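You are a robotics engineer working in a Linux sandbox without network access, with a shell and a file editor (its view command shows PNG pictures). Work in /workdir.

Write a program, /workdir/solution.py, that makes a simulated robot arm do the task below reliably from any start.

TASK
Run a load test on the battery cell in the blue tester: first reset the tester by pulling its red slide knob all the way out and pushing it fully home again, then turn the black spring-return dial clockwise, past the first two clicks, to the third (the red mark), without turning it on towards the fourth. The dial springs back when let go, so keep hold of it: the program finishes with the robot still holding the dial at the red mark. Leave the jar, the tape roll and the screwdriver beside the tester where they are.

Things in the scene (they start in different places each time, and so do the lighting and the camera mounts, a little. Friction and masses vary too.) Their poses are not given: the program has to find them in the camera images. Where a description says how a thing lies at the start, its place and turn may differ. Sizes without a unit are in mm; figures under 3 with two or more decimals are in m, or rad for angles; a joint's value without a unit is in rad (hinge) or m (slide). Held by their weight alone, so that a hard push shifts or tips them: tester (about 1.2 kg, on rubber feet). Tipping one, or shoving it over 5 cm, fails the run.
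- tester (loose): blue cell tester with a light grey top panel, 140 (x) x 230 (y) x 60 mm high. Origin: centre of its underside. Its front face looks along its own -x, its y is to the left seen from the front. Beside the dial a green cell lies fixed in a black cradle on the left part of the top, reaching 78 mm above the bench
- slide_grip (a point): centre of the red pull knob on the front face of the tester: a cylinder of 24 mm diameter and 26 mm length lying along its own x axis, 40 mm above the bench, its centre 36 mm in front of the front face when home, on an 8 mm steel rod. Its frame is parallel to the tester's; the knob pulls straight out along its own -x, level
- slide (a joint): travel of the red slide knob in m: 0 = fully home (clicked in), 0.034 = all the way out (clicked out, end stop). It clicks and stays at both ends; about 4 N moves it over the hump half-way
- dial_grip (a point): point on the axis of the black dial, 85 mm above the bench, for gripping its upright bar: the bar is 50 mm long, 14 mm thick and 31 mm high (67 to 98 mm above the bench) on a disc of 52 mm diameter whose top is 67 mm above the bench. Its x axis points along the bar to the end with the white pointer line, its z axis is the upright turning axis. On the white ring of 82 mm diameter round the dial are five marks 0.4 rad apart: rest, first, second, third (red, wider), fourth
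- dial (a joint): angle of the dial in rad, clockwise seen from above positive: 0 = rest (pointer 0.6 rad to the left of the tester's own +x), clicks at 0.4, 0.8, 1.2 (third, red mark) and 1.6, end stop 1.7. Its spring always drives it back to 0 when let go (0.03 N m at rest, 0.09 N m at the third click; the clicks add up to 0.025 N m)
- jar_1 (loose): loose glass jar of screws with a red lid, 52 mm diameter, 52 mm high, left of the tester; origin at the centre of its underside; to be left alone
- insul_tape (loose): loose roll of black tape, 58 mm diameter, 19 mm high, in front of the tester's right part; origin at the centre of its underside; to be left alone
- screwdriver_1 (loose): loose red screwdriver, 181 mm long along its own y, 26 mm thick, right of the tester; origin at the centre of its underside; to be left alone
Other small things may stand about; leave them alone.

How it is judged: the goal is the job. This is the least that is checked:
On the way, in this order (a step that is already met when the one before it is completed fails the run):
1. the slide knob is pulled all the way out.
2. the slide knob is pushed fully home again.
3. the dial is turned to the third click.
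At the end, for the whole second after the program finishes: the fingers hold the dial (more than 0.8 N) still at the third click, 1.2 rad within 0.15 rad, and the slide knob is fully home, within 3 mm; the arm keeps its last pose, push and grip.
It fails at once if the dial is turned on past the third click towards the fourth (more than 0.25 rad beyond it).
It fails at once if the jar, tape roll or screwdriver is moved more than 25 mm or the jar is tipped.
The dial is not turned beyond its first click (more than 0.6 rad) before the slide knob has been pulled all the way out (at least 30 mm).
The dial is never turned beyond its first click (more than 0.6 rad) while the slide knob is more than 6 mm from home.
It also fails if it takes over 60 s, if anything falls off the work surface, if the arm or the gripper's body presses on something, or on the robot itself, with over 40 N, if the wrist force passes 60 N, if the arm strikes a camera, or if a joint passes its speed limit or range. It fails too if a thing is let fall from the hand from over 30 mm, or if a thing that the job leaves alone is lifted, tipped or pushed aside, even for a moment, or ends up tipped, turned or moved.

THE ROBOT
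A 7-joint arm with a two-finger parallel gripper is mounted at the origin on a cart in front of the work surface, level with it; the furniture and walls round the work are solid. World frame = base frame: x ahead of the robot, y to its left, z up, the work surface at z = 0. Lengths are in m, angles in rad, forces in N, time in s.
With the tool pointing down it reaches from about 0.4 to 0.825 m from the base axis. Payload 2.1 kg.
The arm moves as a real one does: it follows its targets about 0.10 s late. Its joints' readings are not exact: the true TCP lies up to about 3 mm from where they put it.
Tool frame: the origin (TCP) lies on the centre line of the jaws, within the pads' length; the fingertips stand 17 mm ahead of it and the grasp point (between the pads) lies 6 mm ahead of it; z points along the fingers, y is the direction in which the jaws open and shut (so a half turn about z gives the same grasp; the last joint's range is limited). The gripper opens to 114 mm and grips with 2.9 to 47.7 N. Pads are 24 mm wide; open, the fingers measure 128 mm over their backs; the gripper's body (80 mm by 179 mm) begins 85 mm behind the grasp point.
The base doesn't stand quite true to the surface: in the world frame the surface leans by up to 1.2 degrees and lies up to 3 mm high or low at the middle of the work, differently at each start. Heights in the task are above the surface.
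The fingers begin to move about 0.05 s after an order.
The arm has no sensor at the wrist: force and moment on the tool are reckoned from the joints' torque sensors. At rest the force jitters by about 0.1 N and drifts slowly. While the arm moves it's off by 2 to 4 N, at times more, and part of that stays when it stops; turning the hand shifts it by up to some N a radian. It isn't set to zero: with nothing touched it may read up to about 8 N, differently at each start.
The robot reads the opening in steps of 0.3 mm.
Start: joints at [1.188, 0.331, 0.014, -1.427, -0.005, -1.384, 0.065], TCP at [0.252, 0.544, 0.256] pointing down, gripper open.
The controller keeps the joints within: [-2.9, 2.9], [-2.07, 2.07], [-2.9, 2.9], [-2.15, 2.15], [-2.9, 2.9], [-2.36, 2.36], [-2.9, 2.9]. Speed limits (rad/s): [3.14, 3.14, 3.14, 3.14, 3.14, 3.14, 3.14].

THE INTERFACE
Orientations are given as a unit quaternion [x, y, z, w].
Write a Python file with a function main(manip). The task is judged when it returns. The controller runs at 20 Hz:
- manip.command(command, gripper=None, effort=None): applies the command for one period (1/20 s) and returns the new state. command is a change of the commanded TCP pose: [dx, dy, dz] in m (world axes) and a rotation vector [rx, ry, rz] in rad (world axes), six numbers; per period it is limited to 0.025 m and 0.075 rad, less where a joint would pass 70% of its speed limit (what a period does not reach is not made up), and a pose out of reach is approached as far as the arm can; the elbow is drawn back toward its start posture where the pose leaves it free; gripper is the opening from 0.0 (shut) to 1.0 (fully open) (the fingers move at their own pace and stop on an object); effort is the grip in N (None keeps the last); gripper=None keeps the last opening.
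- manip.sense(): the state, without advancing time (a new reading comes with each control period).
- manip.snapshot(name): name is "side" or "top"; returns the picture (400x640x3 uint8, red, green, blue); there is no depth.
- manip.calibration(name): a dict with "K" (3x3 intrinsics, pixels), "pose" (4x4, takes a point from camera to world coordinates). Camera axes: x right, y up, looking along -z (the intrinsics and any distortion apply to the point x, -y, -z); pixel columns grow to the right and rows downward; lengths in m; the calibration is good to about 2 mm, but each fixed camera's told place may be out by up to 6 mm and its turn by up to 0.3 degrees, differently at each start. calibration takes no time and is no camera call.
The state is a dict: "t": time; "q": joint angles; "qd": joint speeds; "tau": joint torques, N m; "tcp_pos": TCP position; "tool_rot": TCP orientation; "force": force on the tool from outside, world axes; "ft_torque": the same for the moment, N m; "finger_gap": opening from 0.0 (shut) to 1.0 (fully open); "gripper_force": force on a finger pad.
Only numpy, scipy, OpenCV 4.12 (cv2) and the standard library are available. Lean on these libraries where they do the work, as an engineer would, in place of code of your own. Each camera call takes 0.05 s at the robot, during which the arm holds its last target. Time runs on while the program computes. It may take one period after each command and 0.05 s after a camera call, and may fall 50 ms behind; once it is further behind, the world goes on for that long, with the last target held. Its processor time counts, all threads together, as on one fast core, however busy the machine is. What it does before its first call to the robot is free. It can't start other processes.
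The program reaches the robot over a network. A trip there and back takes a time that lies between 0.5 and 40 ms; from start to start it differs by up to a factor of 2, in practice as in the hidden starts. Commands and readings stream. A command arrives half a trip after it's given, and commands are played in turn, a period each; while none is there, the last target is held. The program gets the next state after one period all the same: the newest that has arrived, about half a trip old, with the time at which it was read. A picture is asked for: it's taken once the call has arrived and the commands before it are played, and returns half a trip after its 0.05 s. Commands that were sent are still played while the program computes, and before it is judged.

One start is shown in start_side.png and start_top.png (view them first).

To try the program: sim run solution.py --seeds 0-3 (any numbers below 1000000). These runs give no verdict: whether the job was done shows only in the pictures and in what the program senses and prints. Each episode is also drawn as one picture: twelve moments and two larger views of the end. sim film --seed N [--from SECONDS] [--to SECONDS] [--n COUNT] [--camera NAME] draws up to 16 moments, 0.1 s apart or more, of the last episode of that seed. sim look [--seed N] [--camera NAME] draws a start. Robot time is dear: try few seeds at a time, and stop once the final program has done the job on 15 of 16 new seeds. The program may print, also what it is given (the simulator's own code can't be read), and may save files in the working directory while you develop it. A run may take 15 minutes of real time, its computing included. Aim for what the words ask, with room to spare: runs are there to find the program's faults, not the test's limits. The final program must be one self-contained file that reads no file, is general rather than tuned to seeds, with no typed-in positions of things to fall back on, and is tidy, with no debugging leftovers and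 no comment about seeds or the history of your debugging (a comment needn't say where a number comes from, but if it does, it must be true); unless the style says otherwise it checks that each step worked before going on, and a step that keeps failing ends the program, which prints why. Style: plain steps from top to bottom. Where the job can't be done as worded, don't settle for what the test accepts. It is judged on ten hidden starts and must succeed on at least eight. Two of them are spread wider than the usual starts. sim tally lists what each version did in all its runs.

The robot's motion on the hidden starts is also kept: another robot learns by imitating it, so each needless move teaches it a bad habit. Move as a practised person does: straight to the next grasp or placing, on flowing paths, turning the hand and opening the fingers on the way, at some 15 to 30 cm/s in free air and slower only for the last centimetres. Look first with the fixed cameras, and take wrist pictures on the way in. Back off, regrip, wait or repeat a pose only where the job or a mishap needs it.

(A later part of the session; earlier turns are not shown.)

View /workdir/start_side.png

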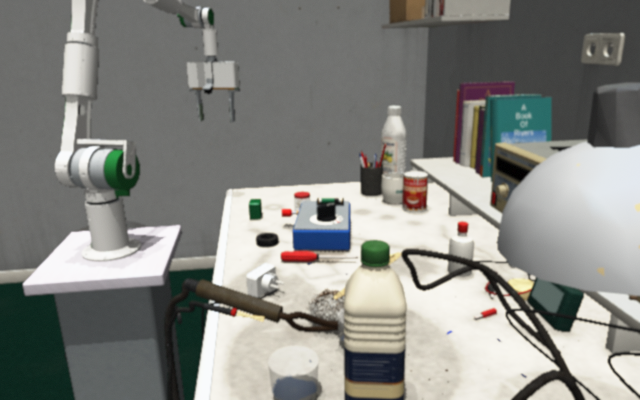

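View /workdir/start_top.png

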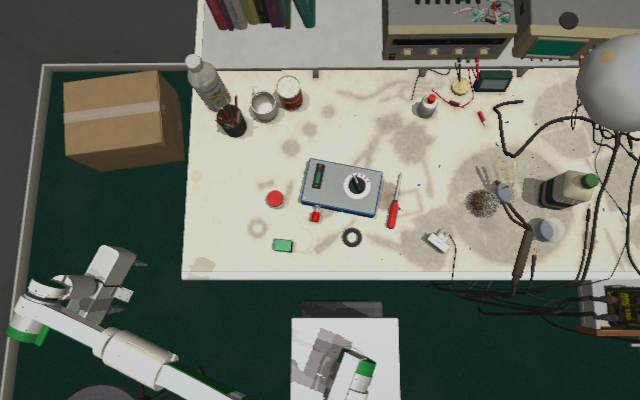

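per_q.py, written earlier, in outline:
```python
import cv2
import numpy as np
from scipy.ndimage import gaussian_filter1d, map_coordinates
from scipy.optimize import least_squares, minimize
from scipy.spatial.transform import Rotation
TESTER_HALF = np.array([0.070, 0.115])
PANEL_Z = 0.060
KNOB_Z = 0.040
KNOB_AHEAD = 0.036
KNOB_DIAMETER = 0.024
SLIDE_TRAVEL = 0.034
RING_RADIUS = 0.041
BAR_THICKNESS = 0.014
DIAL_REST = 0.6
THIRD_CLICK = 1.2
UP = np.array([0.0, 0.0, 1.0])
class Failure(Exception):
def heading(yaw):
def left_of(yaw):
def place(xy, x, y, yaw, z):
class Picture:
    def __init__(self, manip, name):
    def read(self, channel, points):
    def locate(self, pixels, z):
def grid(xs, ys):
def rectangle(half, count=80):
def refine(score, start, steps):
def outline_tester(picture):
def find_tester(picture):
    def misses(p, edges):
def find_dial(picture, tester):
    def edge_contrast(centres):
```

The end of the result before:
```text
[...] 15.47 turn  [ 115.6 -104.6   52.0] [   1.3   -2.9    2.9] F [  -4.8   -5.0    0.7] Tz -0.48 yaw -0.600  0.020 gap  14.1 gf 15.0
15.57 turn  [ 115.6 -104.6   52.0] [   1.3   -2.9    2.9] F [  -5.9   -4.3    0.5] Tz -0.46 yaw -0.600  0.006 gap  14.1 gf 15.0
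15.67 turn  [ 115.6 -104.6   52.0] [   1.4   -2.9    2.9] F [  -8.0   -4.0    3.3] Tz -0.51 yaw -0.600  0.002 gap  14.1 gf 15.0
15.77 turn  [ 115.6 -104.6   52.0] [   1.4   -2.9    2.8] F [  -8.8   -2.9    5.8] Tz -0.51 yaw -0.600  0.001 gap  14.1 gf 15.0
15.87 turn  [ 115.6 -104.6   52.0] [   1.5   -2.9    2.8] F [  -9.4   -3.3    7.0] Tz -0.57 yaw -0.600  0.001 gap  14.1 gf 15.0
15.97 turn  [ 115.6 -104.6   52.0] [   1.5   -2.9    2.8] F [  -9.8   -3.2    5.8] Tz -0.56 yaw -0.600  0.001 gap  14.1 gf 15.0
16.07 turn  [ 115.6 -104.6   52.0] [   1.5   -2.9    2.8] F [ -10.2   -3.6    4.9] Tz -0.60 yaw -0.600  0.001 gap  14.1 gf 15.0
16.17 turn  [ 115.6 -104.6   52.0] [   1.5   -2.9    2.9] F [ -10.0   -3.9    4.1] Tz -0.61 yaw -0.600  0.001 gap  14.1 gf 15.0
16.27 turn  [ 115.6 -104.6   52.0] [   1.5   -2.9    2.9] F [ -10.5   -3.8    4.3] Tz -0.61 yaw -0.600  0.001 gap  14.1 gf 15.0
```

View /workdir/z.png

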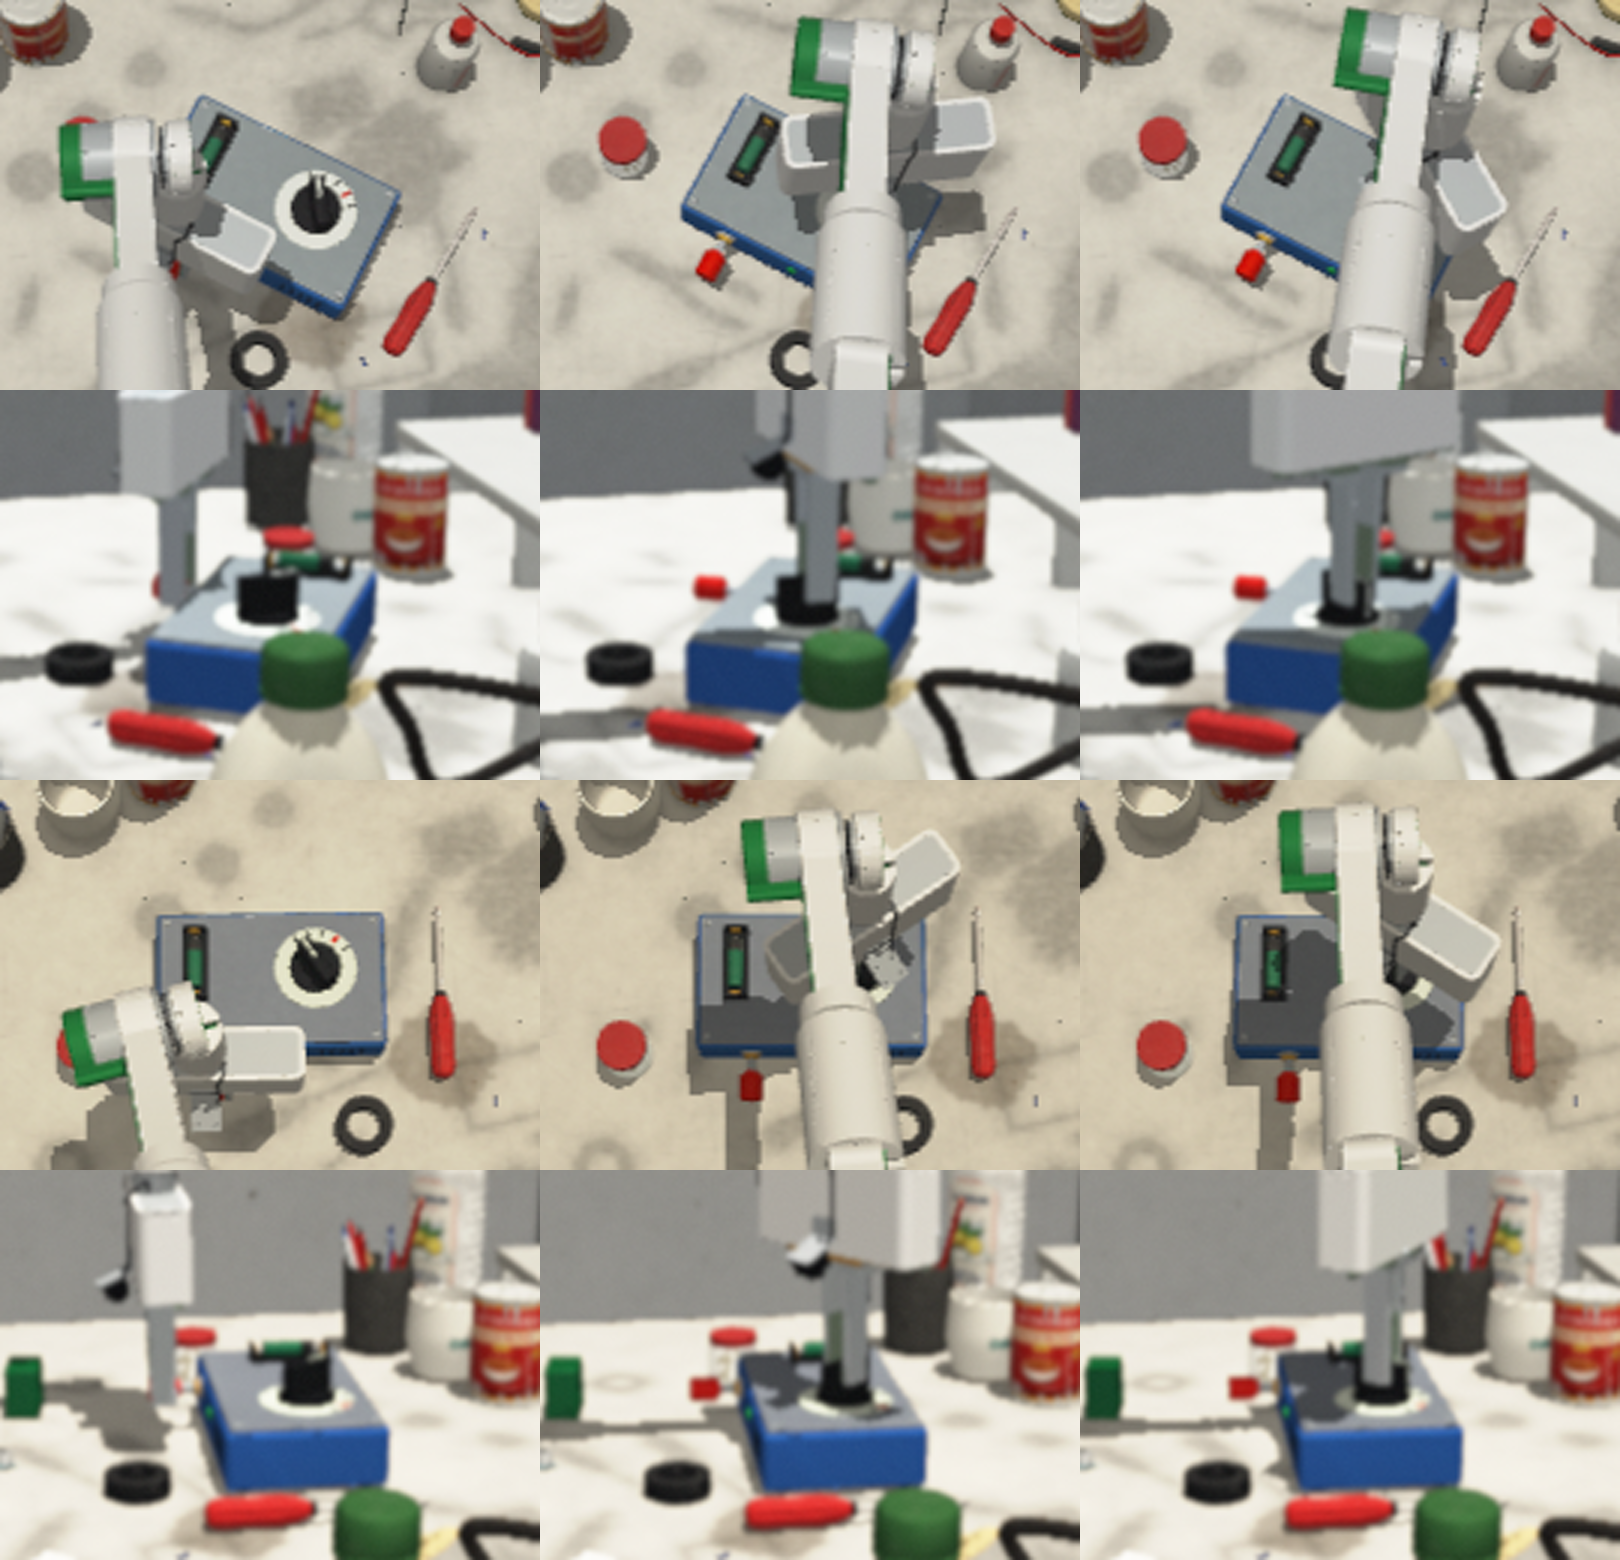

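```bash
cd /workdir; cat > t5.py <<'E'
from per_q import *
import pickle,glob
np.set_printoptions(suppress=True,precision=3,linewidth=200)
class M:
    def __init__(s,d): s.d=d
    def snapshot(s,n): return s.d[n]
    def calibration(s,n): return s.d[n+'_cal']
ds=[pickle.load(open(f,'rb')) for f in sorted(glob.glob('data/g*.pkl'))]
for d in ds: print(d['s']['tcp_pos'],d['s']['q'])
for h in ('2823d8','d4c734'):
    d=pickle.load(open(f'data/r_{h}.pkl','rb'))
    for k in 'de':
        p=Picture(M({'top':d['pics'][k][0],'top_cal':d['cal']['top']}),'top');print('knob shift',(find_knob(p,d['T'])-d['K'])*1000)
    for t in ('kcmg','pull','dcmg'):
        l=[l for l in d['log'] if l['tag']==t][-1];print(t,np.hypot(*l['tcp_pos'][:2]).round(3),l['tcp_pos'][2].round(3),l['q'])
ref=ds[3];sift=cv2.SIFT_create(contrastThreshold=0.01);m=np.zeros((400,640),np.uint8);m[80:275,190:]=255
g=lambda im:cv2.cvtColor(im,cv2.COLOR_RGB2GRAY)
k0,d0=sift.detectAndCompute(g(ref['top']),m);out=[]
for f in sorted(glob.glob('looks/t*.png')):
    im=cv2.imread(f)[...,::-1].copy();k1,d1=sift.detectAndCompute(g(im),None)
    ms=[a for a,b in cv2.BFMatcher().knnMatch(d0,d1,k=2) if a.distance<.75*b.distance]
    H,inl=cv2.findHomography(np.float32([k1[a.trainIdx].pt for a in ms]),np.float32([k0[a.queryIdx].pt for a in ms]),cv2.RANSAC,2)
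    p=Picture(M({'top':cv2.warpPerspective(im,H,(640,400)),'top_cal':ref['top_cal']}),'top')
    try:T=find_tester(p);K=find_knob(p,T);D=find_dial(p,T)
    except Exception as e: print(f,e);continue
    out.append([int(f[7:10]),*T,np.hypot(*(K-.036*heading(T[2]))[:2]),np.hypot(*D[:2])])
out=np.array(out);print(out.min(0),out.max(0));print(out[np.argsort(out[:,4])][:6]);print(out[np.argsort(out[:,3])][[0,1,2,-3,-2,-1]]);print(out[np.argsort(out[:,2])][[0,1,-2,-1]])
E
python3 t5.py
```

```bash
cd /workdir; for s in $(seq 100 155); do p=$(sim look --seed $s --camera side | sed 's/picture: //'); cp $p looks/s$s.png; rm $p; done; python3 -c "
import cv2,glob,numpy as np
f=sorted(glob.glob('looks/s*.png'))
ims=[cv2.imread(x)[150:300,220:440] for x in f]
cv2.imwrite('z.png',np.vstack([np.hstack(ims[i:i+8]) for i in range(0,56,8)]))"
```

View /workdir/z.png

```text
[0.248 0.546 0.251] [ 1.19   0.335  0.017 -1.432  0.    -1.38   0.066]
[0.249 0.547 0.253] [ 1.19   0.335  0.017 -1.427 -0.    -1.38   0.067]
[0.25  0.547 0.253] [ 1.188  0.335  0.017 -1.427 -0.    -1.38   0.066]
[0.251 0.546 0.255] [ 1.186  0.331  0.017 -1.427 -0.    -1.38   0.064]
[0.249 0.547 0.255] [ 1.189  0.331  0.017 -1.427 -0.    -1.38   0.067]
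[0.249 0.547 0.253] [ 1.19   0.335  0.017 -1.427 -0.    -1.38   0.067]
[0.25  0.547 0.253] [ 1.19   0.335  0.017 -1.427 -0.005 -1.38   0.067]
[0.252 0.546 0.253] [ 1.187  0.335  0.017 -1.427 -0.005 -1.38   0.067]
knob shift [ 1.184 -0.805 -0.   ]
knob shift [ 1.172 -0.737 -0.   ]
kcmg 0.581 0.049 [ 0.209  0.495 -0.132 -1.707  0.068 -0.943  0.54 ]
pull 0.55 0.048 [ 0.222  0.433 -0.094 -1.798  0.04  -0.912  0.598]
dcmg 0.645 0.097 [-0.149  0.524  0.029 -1.516 -0.017 -1.096 -0.226]
knob shift [0.707 3.823 0.   ]
knob shift [-0.51   6.883  0.   ]
kcmg 0.508 0.047 [ 0.451  0.377 -0.17  -1.896  0.074 -0.873  0.241]
pull 0.473 0.047 [ 0.473  0.314 -0.161 -1.985  0.059 -0.847  0.274]
dcmg 0.61 0.095 [ 0.093  0.468 -0.013 -1.612  0.001 -1.058 -0.522]
looks/t151.png attempt to get argmin of an empty sequence
[100.      0.492  -0.162  -0.731   0.391   0.476] [159.      0.703   0.251   0.72    0.599   0.72 ]
[[102.      0.516   0.077   0.107   0.391   0.533]
 [114.      0.534   0.056   0.255   0.392   0.557]
 [103.      0.533  -0.144   0.316   0.404   0.588]
 [144.      0.546  -0.015   0.08    0.404   0.565]
 [125.      0.527   0.081   0.09    0.404   0.544]
 [115.      0.562   0.032   0.513   0.412   0.595]]
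[[140.      0.529  -0.054  -0.731   0.473   0.517]
 [122.      0.648  -0.16   -0.687   0.581   0.662]
 [112.      0.492   0.047  -0.601   0.447   0.476]
 [127.      0.568  -0.07    0.531   0.428   0.611]
 [146.      0.629  -0.052   0.549   0.599   0.641]
 [153.      0.549   0.135   0.72    0.414   0.598]]
[[156.      0.576  -0.162  -0.221   0.46    0.615]
 [122.      0.648  -0.16   -0.687   0.581   0.662]
 [141.      0.557   0.236   0.127   0.497   0.607]
 [150.      0.606   0.251   0.212   0.538   0.662]]
```

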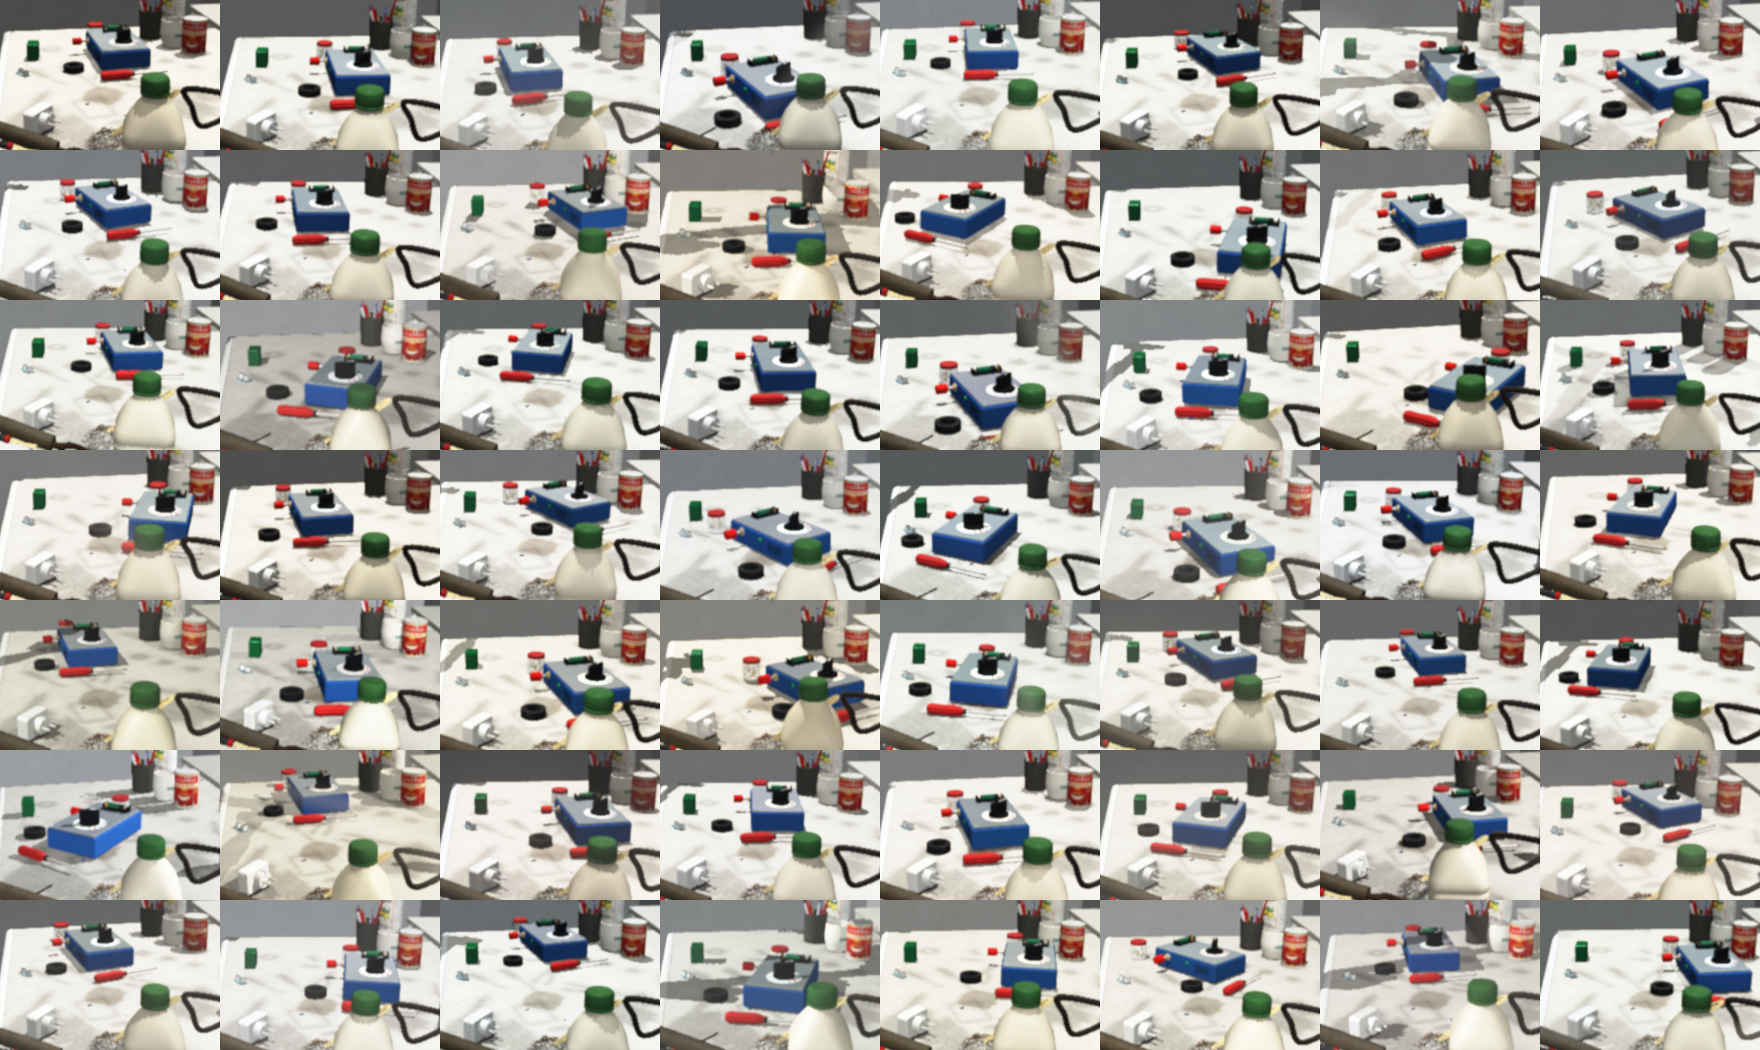

